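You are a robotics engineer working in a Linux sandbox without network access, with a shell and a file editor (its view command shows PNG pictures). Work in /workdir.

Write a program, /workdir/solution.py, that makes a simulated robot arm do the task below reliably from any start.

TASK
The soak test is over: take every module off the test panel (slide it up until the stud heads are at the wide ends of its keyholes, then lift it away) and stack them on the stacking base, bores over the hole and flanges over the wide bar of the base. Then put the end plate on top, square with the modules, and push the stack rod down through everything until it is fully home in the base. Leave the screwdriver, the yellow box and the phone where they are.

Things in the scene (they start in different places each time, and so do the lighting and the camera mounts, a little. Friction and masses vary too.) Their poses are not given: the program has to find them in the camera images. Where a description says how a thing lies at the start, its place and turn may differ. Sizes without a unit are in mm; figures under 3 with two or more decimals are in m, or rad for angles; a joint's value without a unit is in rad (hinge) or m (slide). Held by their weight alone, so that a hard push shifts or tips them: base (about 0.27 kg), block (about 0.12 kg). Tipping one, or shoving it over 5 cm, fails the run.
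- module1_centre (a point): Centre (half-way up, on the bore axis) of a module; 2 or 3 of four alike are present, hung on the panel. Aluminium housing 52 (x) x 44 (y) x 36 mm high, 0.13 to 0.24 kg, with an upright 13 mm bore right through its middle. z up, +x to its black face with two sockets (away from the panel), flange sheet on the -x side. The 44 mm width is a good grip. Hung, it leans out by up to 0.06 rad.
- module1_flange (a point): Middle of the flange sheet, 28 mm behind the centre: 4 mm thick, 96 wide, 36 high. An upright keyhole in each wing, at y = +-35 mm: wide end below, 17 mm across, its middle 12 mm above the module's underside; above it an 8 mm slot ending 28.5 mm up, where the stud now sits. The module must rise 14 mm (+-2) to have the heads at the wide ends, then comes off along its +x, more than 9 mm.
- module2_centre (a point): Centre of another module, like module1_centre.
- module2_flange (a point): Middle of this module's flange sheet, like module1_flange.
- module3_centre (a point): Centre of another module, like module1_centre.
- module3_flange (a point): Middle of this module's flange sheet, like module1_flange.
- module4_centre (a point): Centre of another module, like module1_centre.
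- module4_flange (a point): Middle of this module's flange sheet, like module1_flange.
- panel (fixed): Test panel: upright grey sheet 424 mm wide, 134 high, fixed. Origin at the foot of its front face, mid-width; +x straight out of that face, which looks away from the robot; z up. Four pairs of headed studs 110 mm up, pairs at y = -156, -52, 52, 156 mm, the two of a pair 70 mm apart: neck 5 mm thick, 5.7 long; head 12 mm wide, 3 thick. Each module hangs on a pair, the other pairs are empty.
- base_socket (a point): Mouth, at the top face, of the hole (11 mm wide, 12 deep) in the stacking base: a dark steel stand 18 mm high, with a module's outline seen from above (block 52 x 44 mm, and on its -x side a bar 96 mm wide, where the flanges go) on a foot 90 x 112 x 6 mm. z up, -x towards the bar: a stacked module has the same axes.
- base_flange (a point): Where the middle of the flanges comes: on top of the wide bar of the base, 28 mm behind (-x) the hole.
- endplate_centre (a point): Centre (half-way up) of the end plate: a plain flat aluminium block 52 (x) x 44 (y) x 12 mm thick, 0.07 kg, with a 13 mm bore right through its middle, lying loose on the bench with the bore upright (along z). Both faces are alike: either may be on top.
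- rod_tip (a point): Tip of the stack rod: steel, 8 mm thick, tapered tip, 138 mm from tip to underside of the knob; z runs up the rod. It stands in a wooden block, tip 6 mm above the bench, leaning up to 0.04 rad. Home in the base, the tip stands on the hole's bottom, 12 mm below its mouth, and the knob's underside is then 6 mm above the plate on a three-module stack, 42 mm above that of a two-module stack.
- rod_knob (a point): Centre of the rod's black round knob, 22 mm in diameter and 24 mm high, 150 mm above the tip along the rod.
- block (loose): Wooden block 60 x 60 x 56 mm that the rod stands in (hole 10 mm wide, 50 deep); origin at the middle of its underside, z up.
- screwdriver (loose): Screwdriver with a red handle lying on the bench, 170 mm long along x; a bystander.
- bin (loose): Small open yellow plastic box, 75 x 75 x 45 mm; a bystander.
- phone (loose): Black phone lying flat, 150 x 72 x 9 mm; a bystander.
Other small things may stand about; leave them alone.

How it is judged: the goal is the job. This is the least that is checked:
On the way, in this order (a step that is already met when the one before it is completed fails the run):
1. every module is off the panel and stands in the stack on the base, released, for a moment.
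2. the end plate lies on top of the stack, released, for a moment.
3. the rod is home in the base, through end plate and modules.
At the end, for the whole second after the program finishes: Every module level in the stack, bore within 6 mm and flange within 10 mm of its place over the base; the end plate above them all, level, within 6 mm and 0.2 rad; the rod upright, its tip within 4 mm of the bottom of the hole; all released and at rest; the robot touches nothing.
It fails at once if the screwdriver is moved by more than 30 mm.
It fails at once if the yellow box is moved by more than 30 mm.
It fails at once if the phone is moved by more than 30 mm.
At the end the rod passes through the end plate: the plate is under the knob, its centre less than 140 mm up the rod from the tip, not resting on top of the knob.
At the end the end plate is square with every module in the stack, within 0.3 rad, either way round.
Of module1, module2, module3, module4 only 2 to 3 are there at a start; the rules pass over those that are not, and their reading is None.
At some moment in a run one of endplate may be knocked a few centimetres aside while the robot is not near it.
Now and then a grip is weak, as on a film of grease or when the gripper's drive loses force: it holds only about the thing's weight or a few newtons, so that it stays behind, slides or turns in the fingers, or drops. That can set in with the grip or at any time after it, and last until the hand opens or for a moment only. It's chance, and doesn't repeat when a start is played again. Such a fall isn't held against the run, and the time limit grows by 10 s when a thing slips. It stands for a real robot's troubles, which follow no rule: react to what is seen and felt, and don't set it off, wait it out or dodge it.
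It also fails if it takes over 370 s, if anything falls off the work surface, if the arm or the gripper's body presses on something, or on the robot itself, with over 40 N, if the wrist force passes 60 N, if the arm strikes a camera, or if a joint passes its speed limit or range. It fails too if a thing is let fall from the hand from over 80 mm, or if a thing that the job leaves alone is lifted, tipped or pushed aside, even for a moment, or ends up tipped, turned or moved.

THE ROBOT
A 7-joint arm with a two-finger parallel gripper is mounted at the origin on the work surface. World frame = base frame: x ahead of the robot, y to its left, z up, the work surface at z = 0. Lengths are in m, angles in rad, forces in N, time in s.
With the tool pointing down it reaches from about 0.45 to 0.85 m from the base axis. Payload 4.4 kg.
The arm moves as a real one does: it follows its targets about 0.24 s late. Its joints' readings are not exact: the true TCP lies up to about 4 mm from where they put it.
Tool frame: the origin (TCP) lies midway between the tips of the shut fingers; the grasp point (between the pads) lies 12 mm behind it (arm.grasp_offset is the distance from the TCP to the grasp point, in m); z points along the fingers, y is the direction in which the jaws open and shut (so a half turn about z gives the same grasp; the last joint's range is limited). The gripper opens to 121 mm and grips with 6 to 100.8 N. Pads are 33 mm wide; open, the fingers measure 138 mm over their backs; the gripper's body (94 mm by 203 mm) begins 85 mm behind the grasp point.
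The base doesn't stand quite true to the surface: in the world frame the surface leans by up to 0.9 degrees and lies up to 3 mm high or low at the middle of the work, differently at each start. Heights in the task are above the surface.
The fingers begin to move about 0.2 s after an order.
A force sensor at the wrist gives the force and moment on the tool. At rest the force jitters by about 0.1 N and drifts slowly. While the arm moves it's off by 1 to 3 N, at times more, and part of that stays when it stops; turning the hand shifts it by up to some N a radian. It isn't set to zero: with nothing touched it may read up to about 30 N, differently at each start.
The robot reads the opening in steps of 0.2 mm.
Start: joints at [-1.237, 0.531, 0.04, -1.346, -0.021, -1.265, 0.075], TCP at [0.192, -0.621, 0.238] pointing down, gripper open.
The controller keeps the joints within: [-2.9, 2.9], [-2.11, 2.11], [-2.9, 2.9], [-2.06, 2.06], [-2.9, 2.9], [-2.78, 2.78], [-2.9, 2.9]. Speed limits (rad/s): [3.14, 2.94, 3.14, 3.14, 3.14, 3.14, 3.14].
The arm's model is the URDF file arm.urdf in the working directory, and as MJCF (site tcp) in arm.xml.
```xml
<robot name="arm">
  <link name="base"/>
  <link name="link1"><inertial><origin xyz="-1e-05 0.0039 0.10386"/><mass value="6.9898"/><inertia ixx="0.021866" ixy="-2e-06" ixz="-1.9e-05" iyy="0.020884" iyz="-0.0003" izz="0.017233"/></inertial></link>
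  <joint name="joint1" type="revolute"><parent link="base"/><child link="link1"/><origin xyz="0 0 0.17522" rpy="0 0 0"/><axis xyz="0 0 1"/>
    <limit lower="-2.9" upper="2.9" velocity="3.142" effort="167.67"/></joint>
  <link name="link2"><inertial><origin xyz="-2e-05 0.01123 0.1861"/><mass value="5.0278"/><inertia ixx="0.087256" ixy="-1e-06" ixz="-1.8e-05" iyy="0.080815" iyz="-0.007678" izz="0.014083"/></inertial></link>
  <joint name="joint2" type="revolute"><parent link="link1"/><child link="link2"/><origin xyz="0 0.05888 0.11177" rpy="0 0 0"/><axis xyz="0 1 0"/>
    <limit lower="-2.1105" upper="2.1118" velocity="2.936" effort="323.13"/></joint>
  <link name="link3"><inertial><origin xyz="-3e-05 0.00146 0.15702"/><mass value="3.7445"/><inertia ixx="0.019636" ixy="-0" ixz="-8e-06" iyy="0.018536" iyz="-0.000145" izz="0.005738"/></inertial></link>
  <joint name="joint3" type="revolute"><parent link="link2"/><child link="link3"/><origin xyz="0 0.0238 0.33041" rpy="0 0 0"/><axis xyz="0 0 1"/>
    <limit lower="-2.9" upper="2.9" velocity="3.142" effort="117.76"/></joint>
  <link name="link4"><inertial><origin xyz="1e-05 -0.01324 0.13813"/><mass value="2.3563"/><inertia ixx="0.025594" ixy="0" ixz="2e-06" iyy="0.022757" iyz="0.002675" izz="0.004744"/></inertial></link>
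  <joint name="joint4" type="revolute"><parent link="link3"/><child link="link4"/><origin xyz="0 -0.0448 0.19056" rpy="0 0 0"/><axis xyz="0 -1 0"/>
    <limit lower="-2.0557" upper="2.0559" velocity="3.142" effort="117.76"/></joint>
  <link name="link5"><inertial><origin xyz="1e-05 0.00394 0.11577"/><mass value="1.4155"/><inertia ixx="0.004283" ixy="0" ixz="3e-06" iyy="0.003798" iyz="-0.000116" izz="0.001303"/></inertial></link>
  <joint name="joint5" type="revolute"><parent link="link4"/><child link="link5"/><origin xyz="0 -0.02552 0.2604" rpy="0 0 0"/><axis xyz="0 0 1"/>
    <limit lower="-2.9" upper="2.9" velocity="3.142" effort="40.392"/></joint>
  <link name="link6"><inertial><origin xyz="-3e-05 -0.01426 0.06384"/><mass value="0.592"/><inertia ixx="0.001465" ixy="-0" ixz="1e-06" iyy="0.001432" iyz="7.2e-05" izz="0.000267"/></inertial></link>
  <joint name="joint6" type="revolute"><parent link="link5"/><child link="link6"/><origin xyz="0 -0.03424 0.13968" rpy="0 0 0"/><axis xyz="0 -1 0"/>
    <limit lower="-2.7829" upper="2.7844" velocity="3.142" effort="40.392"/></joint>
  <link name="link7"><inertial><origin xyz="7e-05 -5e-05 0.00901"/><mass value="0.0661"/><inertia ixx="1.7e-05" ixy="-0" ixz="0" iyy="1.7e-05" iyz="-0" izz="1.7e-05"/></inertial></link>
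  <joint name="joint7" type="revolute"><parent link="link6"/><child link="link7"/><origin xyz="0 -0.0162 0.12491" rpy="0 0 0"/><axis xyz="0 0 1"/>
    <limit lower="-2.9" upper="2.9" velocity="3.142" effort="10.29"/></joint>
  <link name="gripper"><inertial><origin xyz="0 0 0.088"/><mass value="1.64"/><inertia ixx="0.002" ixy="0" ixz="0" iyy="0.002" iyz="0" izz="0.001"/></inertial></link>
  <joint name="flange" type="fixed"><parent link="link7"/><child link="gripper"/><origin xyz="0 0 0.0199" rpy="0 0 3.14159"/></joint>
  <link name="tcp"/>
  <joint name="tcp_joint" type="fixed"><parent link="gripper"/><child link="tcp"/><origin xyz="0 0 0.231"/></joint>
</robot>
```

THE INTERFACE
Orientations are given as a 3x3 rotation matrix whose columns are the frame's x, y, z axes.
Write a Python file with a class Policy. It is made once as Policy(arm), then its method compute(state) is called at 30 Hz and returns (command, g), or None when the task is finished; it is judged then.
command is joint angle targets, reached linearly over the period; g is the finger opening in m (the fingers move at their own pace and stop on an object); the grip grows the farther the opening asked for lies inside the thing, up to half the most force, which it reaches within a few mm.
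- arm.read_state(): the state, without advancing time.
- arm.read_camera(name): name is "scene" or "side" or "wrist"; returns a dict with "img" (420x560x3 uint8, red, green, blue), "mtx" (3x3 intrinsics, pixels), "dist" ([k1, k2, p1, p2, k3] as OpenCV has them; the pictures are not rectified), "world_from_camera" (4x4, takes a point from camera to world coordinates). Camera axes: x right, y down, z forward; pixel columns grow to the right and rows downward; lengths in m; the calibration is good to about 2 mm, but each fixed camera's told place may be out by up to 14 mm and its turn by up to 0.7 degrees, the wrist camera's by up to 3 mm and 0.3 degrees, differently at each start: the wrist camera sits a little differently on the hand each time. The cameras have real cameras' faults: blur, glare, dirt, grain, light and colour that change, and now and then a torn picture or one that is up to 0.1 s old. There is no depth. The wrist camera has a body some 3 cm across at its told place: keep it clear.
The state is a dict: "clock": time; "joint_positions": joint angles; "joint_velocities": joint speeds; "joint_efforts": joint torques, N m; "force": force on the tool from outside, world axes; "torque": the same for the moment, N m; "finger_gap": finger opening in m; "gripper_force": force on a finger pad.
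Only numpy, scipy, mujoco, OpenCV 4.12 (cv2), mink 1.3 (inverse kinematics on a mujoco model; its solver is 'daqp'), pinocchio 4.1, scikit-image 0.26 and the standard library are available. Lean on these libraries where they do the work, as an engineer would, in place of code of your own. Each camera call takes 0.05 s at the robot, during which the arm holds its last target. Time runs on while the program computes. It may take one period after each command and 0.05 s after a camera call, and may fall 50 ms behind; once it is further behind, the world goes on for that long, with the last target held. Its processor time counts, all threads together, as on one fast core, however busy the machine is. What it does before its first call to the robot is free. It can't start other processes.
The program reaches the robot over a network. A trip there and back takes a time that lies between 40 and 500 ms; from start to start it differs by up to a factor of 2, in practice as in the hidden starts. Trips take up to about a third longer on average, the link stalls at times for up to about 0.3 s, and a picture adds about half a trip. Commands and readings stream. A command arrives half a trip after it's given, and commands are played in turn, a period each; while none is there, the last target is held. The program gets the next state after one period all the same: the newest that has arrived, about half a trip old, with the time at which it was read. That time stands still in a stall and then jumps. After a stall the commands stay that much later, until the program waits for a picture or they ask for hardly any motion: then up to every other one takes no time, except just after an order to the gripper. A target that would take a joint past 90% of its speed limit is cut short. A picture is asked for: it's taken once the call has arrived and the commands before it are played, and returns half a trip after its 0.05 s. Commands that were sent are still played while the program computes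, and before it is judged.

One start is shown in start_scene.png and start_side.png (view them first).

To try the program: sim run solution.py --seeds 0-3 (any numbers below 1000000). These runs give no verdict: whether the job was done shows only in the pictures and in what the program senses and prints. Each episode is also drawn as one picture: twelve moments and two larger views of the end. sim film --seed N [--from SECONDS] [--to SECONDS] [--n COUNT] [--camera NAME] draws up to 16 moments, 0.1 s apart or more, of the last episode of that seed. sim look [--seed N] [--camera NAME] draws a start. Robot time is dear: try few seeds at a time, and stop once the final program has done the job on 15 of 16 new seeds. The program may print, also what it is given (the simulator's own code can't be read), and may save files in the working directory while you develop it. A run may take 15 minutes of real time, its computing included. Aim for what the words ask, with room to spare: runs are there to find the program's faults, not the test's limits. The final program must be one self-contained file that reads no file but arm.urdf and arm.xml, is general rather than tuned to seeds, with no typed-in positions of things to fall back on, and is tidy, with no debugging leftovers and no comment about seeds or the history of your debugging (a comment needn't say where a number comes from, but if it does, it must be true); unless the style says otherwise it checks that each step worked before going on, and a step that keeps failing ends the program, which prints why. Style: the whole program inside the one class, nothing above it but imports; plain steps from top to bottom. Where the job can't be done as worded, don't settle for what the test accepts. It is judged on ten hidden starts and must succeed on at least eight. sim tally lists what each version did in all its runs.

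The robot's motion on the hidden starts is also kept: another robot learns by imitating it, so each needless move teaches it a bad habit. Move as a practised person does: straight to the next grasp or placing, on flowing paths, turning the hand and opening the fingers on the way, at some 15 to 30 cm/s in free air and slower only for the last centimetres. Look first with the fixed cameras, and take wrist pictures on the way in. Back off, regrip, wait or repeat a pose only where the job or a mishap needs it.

View /workdir/start_scene.png

View /workdir/start_side.png

```bash
cd /workdir; ls -la; cat arm.xml; sim --help; sim run --help; sim look --help; sim film --help; nproc; python -V
```

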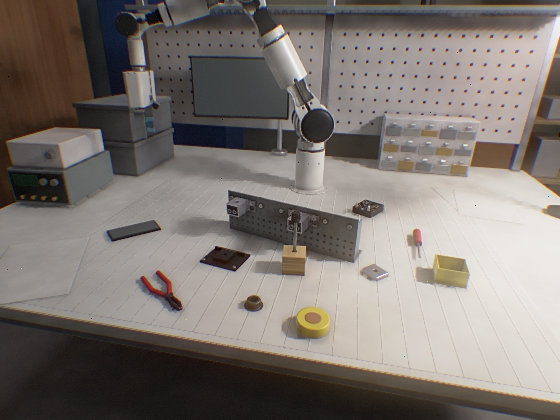

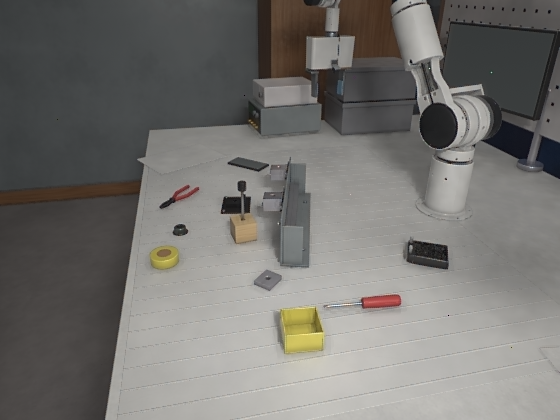

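```text
total 568
drwxr-xr-x  3 agent agent   4096 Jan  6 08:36 .
drwxr-xr-x 23 root  root    4096 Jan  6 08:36 ..
-rw-r--r--  1 agent agent   3484 Jan  1  1970 arm.urdf
-rw-r--r--  1 agent agent   2417 Jan  1  1970 arm.xml
drwxr-xr-x  2 agent agent   4096 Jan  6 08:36 pics
-rw-r--r--  1 agent agent 325759 Jan  1  1970 start_scene.png
-rw-r--r--  1 agent agent 233033 Jan  1  1970 start_side.png
<mujoco model="arm">
  <compiler angle="radian" eulerseq="XYZ"/>
  <worldbody>
    <body name="link1" pos="0 0 0.17522" euler="0 0 0">
      <joint name="joint1" axis="0 0 1" range="-2.9 2.9" armature="4.79"/>
      <inertial pos="-1e-05 0.0039 0.10386" mass="6.9898" fullinertia="0.021866 0.020884 0.017233 -2e-06 -1.9e-05 -0.0003"/>
      <body name="link2" pos="0 0.05888 0.11177" euler="0 0 0">
        <joint name="joint2" axis="0 1 0" range="-2.1105 2.1118" armature="12.2"/>
        <inertial pos="-2e-05 0.01123 0.1861" mass="5.0278" fullinertia="0.087256 0.080815 0.014083 -1e-06 -1.8e-05 -0.007678"/>
        <body name="link3" pos="0 0.0238 0.33041" euler="0 0 0">
          <joint name="joint3" axis="0 0 1" range="-2.9 2.9" armature="2.65"/>
          <inertial pos="-3e-05 0.00146 0.15702" mass="3.7445" fullinertia="0.019636 0.018536 0.005738 -0 -8e-06 -0.000145"/>
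          <body name="link4" pos="0 -0.0448 0.19056" euler="0 0 0">
            <joint name="joint4" axis="0 -1 0" range="-2.0557 2.0559" armature="1.63"/>
            <inertial pos="1e-05 -0.01324 0.13813" mass="2.3563" fullinertia="0.025594 0.022757 0.004744 0 2e-06 0.002675"/>
            <body name="link5" pos="0 -0.02552 0.2604" euler="0 0 0">
              <joint name="joint5" axis="0 0 1" range="-2.9 2.9" armature="0.284"/>
              <inertial pos="1e-05 0.00394 0.11577" mass="1.4155" fullinertia="0.004283 0.003798 0.001303 0 3e-06 -0.000116"/>
              <body name="link6" pos="0 -0.03424 0.13968" euler="0 0 0">
                <joint name="joint6" axis="0 -1 0" range="-2.7829 2.7844" armature="0.27"/>
                <inertial pos="-3e-05 -0.01426 0.06384" mass="0.592" fullinertia="0.001465 0.001432 0.000267 -0 1e-06 7.2e-05"/>
                <body name="link7" pos="0 -0.0162 0.12491" euler="0 0 0">
                  <joint name="joint7" axis="0 0 1" range="-2.9 2.9" armature="0.0303"/>
                  <inertial pos="7e-05 -5e-05 0.00901" mass="0.0661" fullinertia="1.7e-05 1.7e-05 1.7e-05 -0 0 -0"/>
                  <body name="gripper" pos="0 0 0.0199" euler="0 0 3.14159">
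                    <inertial pos="0 0 0.088" mass="1.64" diaginertia="0.002 0.002 0.001"/>
                    <site name="tcp" pos="0 0 0.231"/>
                  </body>
                </body>
              </body>
            </body>
          </body>
        </body>
      </body>
    </body>
  </worldbody>
</mujoco>usage: sim [-h] {run,look,film,tally} ...

positional arguments:
  {run,look,film,tally}

options:
  -h, --help            show this help message and exit
usage: sim run [-h] [--seeds SEEDS] [--film] program

positional arguments:
  program

options:
  -h, --help     show this help message and exit
  --seeds SEEDS
  --film
usage: sim look [-h] [--seed SEED] [--camera CAMERA]

options:
  -h, --help       show this help message and exit
  --seed SEED
  --camera CAMERA
usage: sim film [-h] [--seed SEED] [--from START] [--to STOP] [--n N]
                [--camera CAMERA]

options:
  -h, --help       show this help message and exit
  --seed SEED
  --from START
  --to STOP
  --n N
  --camera CAMERA
4
Python 3.13.15
```

```bash
cd /workdir; for s in 1 2 3; do sim look --seed $s; done; sim look --seed 1 --camera wrist; ls -la pics; sim tally; pip list 2>/dev/null; which gcc g++
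```

```text
picture: /workdir/pics/look_1.png
picture: /workdir/pics/look_2.png
picture: /workdir/pics/look_3.png
picture: /workdir/pics/look_4.png
total 1236
drwxr-xr-x 2 agent agent   4096 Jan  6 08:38 .
drwxr-xr-x 3 agent agent   4096 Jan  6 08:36 ..
-rw-r--r-- 1 agent agent 300844 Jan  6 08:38 look_1.png
-rw-r--r-- 1 agent agent 318503 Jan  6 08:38 look_2.png
-rw-r--r-- 1 agent agent 321622 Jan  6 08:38 look_3.png
-rw-r--r-- 1 agent agent 307946 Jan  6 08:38 look_4.png
no runs yet
which: no gcc in (/usr/local/sbin:/usr/local/bin:/usr/sbin:/usr/bin:/sbin:/bin)
which: no g++ in (/usr/local/sbin:/usr/local/bin:/usr/sbin:/usr/bin:/sbin:/bin)
```

```bash
cd /workdir; mkdir -p dev; cat > dev/mont.py <<'E'
import sys,cv2,numpy as np
out=sys.argv[1]; cols=int(sys.argv[2]); sc=float(sys.argv[3]); ims=[cv2.imread(f) for f in sys.argv[4:]]
ims=[cv2.resize(i,None,fx=sc,fy=sc,interpolation=cv2.INTER_CUBIC) for i in ims]
while len(ims)%cols: ims.append(ims[0]*0)
cv2.imwrite(out,np.vstack([np.hstack(ims[i:i+cols]) for i in range(0,len(ims),cols)]))
E
python dev/mont.py dev/m.png 2 1.5 pics/look_[1-4].png
```

View /workdir/dev/m.png

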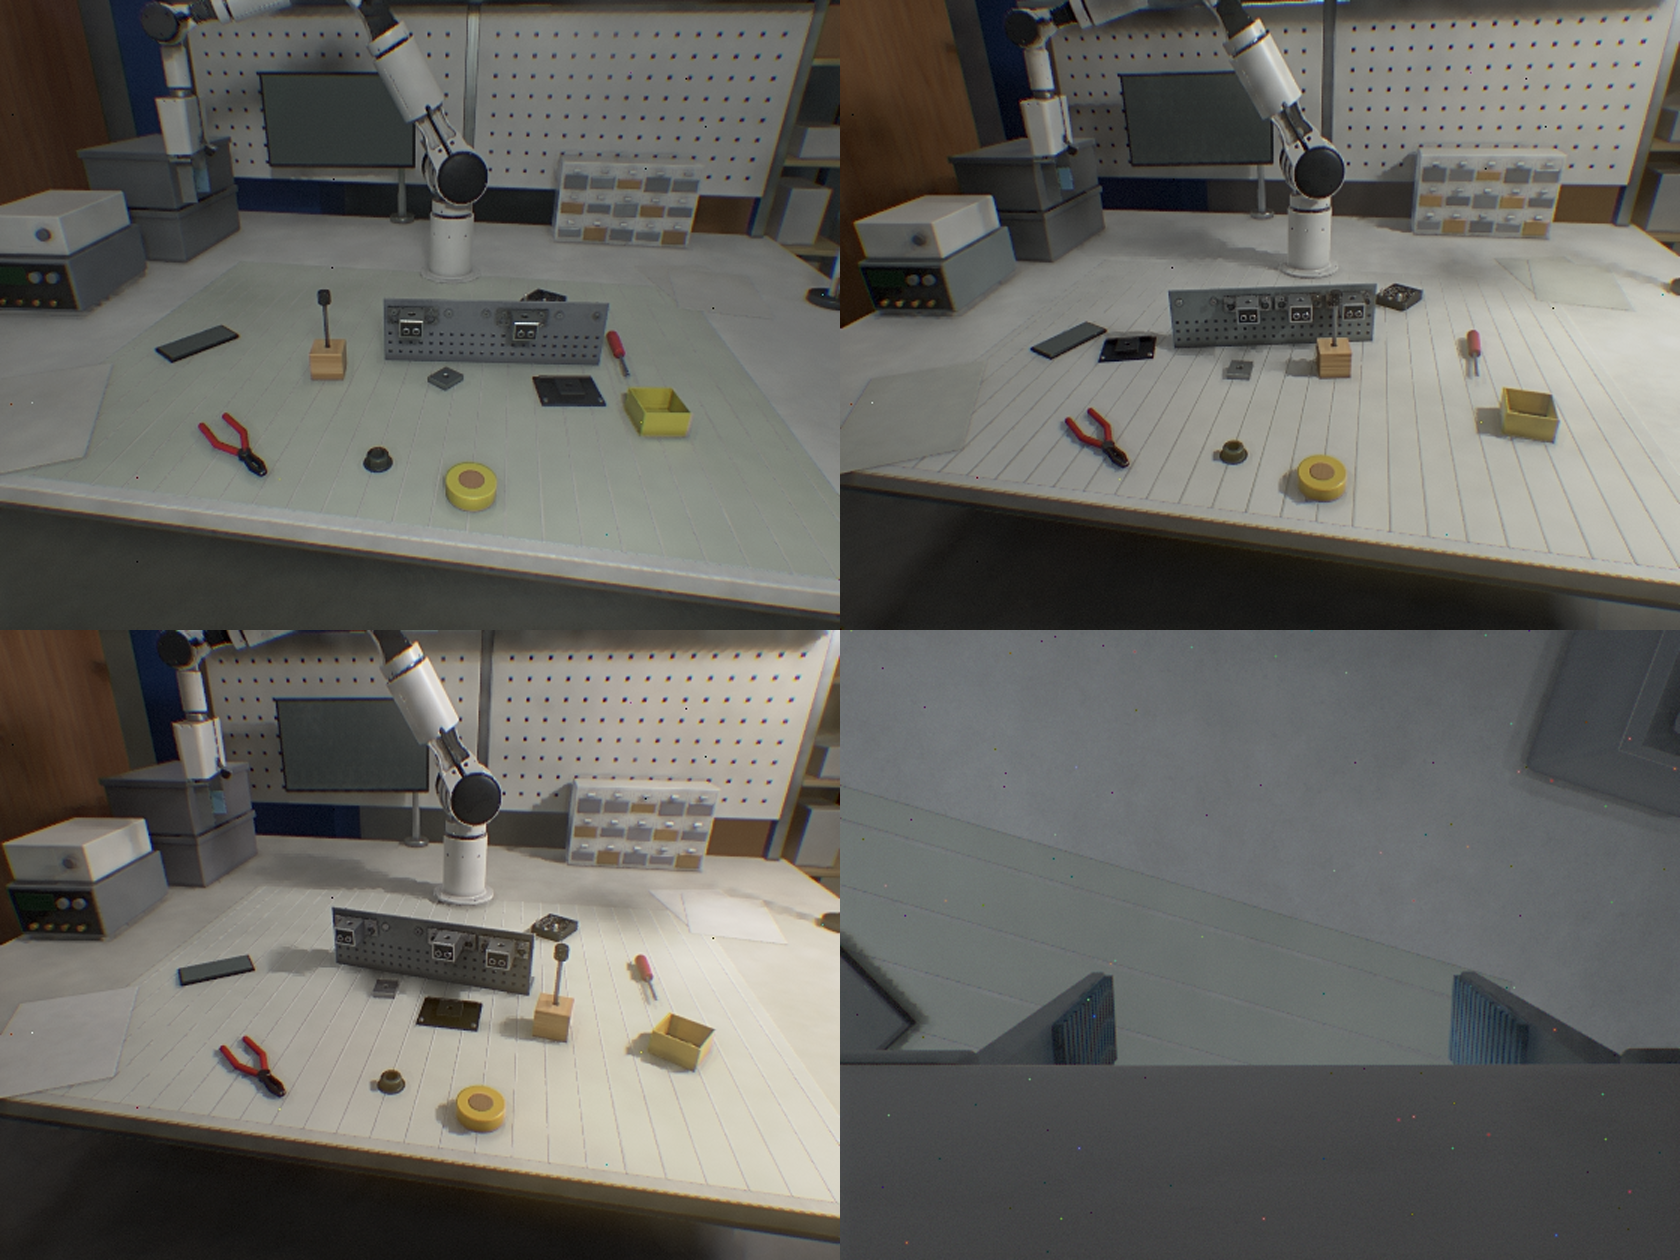

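```bash
cd /workdir; mkdir -p data; cat > dev/p0.py <<'E'
import numpy as np, mujoco, pickle, time, os
class Policy:
    def __init__(s,arm):
        s.arm=arm; s.n=0
        s.m=mujoco.MjModel.from_xml_path('arm.xml'); s.d=mujoco.MjData(s.m)
        print([a for a in dir(arm) if not a.startswith('_')], arm.grasp_offset, os.getcwd())
    def compute(s,st):
        np.set_printoptions(precision=4,suppress=True)
        if s.n==0:
            print(st); s.q=np.array(st['joint_positions'])
            s.d.qpos[:]=s.q; mujoco.mj_kinematics(s.m,s.d)
            T=np.eye(4);T[:3,:3]=s.d.site_xmat[0].reshape(3,3);T[:3,3]=s.d.site_xpos[0];print(T)
            for c in ['scene','side','wrist']:
                r=s.arm.read_camera(c); print(c,{k:v for k,v in r.items() if k!='img'}, s.arm.read_state()['clock'])
            print(np.linalg.inv(T)@r['world_from_camera'])
        s.n+=1
        print(st['clock'],end=' ')
        if s.n>10: return None
        return s.q,0.12
E
time sim run dev/p0.py --seeds 1
```

```text
seed 1: ran (2.6 s)
  peaks (forces smoothed over 0.04 s; joint_speed as a share of its limit): {'wrist_N': 0.05, 'joint_speed': 0.0}
  printed:
    ['Unreachable', 'grasp_offset', 'read_camera', 'read_state'] 0.0115 /workdir
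    {'clock': 0.0, 'joint_positions': array([-1.2367,  0.5319,  0.0404, -1.3458, -0.0213, -1.265 ,  0.0754]), 'joint_velocities': array([-0.0008, -0.0001,  0.0009,  0.0009,  0.0006,  0.0003,  0.0004]), 'joint_efforts': array([  0.5378, -46.2283,  -1.867 ,  18.1987,  -0.9576,  -0.008 ,
             0.0059]), 'force': array([ 0.9289, -5.9028, -2.68  ]), 'torque': array([ 0.0194, -0.0173,  0.0194]), 'gripper_force': 0.0, 'finger_gap': 0.121044}
    [[ 0.2954 -0.9554 -0.0001  0.192 ]
     [-0.9554 -0.2954  0.0007 -0.6209]
     [-0.0007 -0.0001 -1.      0.238 ]
     [ 0.      0.      0.      1.    ]]
    scene {'mtx': array([[361.9,   0. , 279.5],
           [  0. , 361.9, 209.5],
           [  0. ,   0. ,   1. ]]), 'dist': array([-0.,  0.,  0.,  0.,  0.]), 'world_from_camera': array([[-0.1574,  0.408 , -0.8993,  1.451 ],
           [ 0.9875,  0.0768, -0.138 ,  0.1339],
           [ 0.0128, -0.9098, -0.4149,  0.5232],
           [ 0.    ,  0.    ,  0.    ,  1.    ]])} 0.2
    side {'mtx': array([[430.6225,   0.    , 276.805 ],
           [  0.    , 430.6225, 189.9875],
           [  0.    ,   0.    ,   1.    ]]), 'dist': array([0., 0., 0., 0., 0.]), 'world_from_camera': array([[-0.9702,  0.1071, -0.2172,  0.7952],
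           [ 0.2421,  0.4067, -0.8809,  1.0692],
           [-0.006 , -0.9072, -0.4206,  0.6311],
           [ 0.    ,  0.    ,  0.    ,  1.    ]])} 0.5083
    wrist {'mtx': array([[403.7425,   0.    , 280.585 ],
           [  0.    , 403.725 , 214.4175],
           [  0.    ,   0.    ,   1.    ]]), 'dist': array([ 0.0055, -0.0467, -0.0002, -0.0003,  0.0321]), 'world_from_camera': array([[-0.9553, -0.2896, -0.0589,  0.2212],
           [-0.2956,  0.9362,  0.1904, -0.68  ],
           [ 0.    ,  0.1993, -0.9799,  0.4495],
           [ 0.    ,  0.    ,  0.    ,  1.    ]])} 0.8
    [[ 0.0001 -0.9801 -0.1986  0.0649]
     [ 1.      0.0001  0.0002 -0.0104]
     [-0.0001 -0.1986  0.9801 -0.2115]
     [ 0.      0.      0.      1.    ]]
    0.0 0.825 0.8667 0.9 0.9333 0.9583 1.0 1.0333 1.0667 1.0917 1.1333 
seed 1 drawn, picture: /workdir/pics/film_1_1.png
1 run

real	0m6.951s
user	0m0.034s
sys	0m0.005s
```

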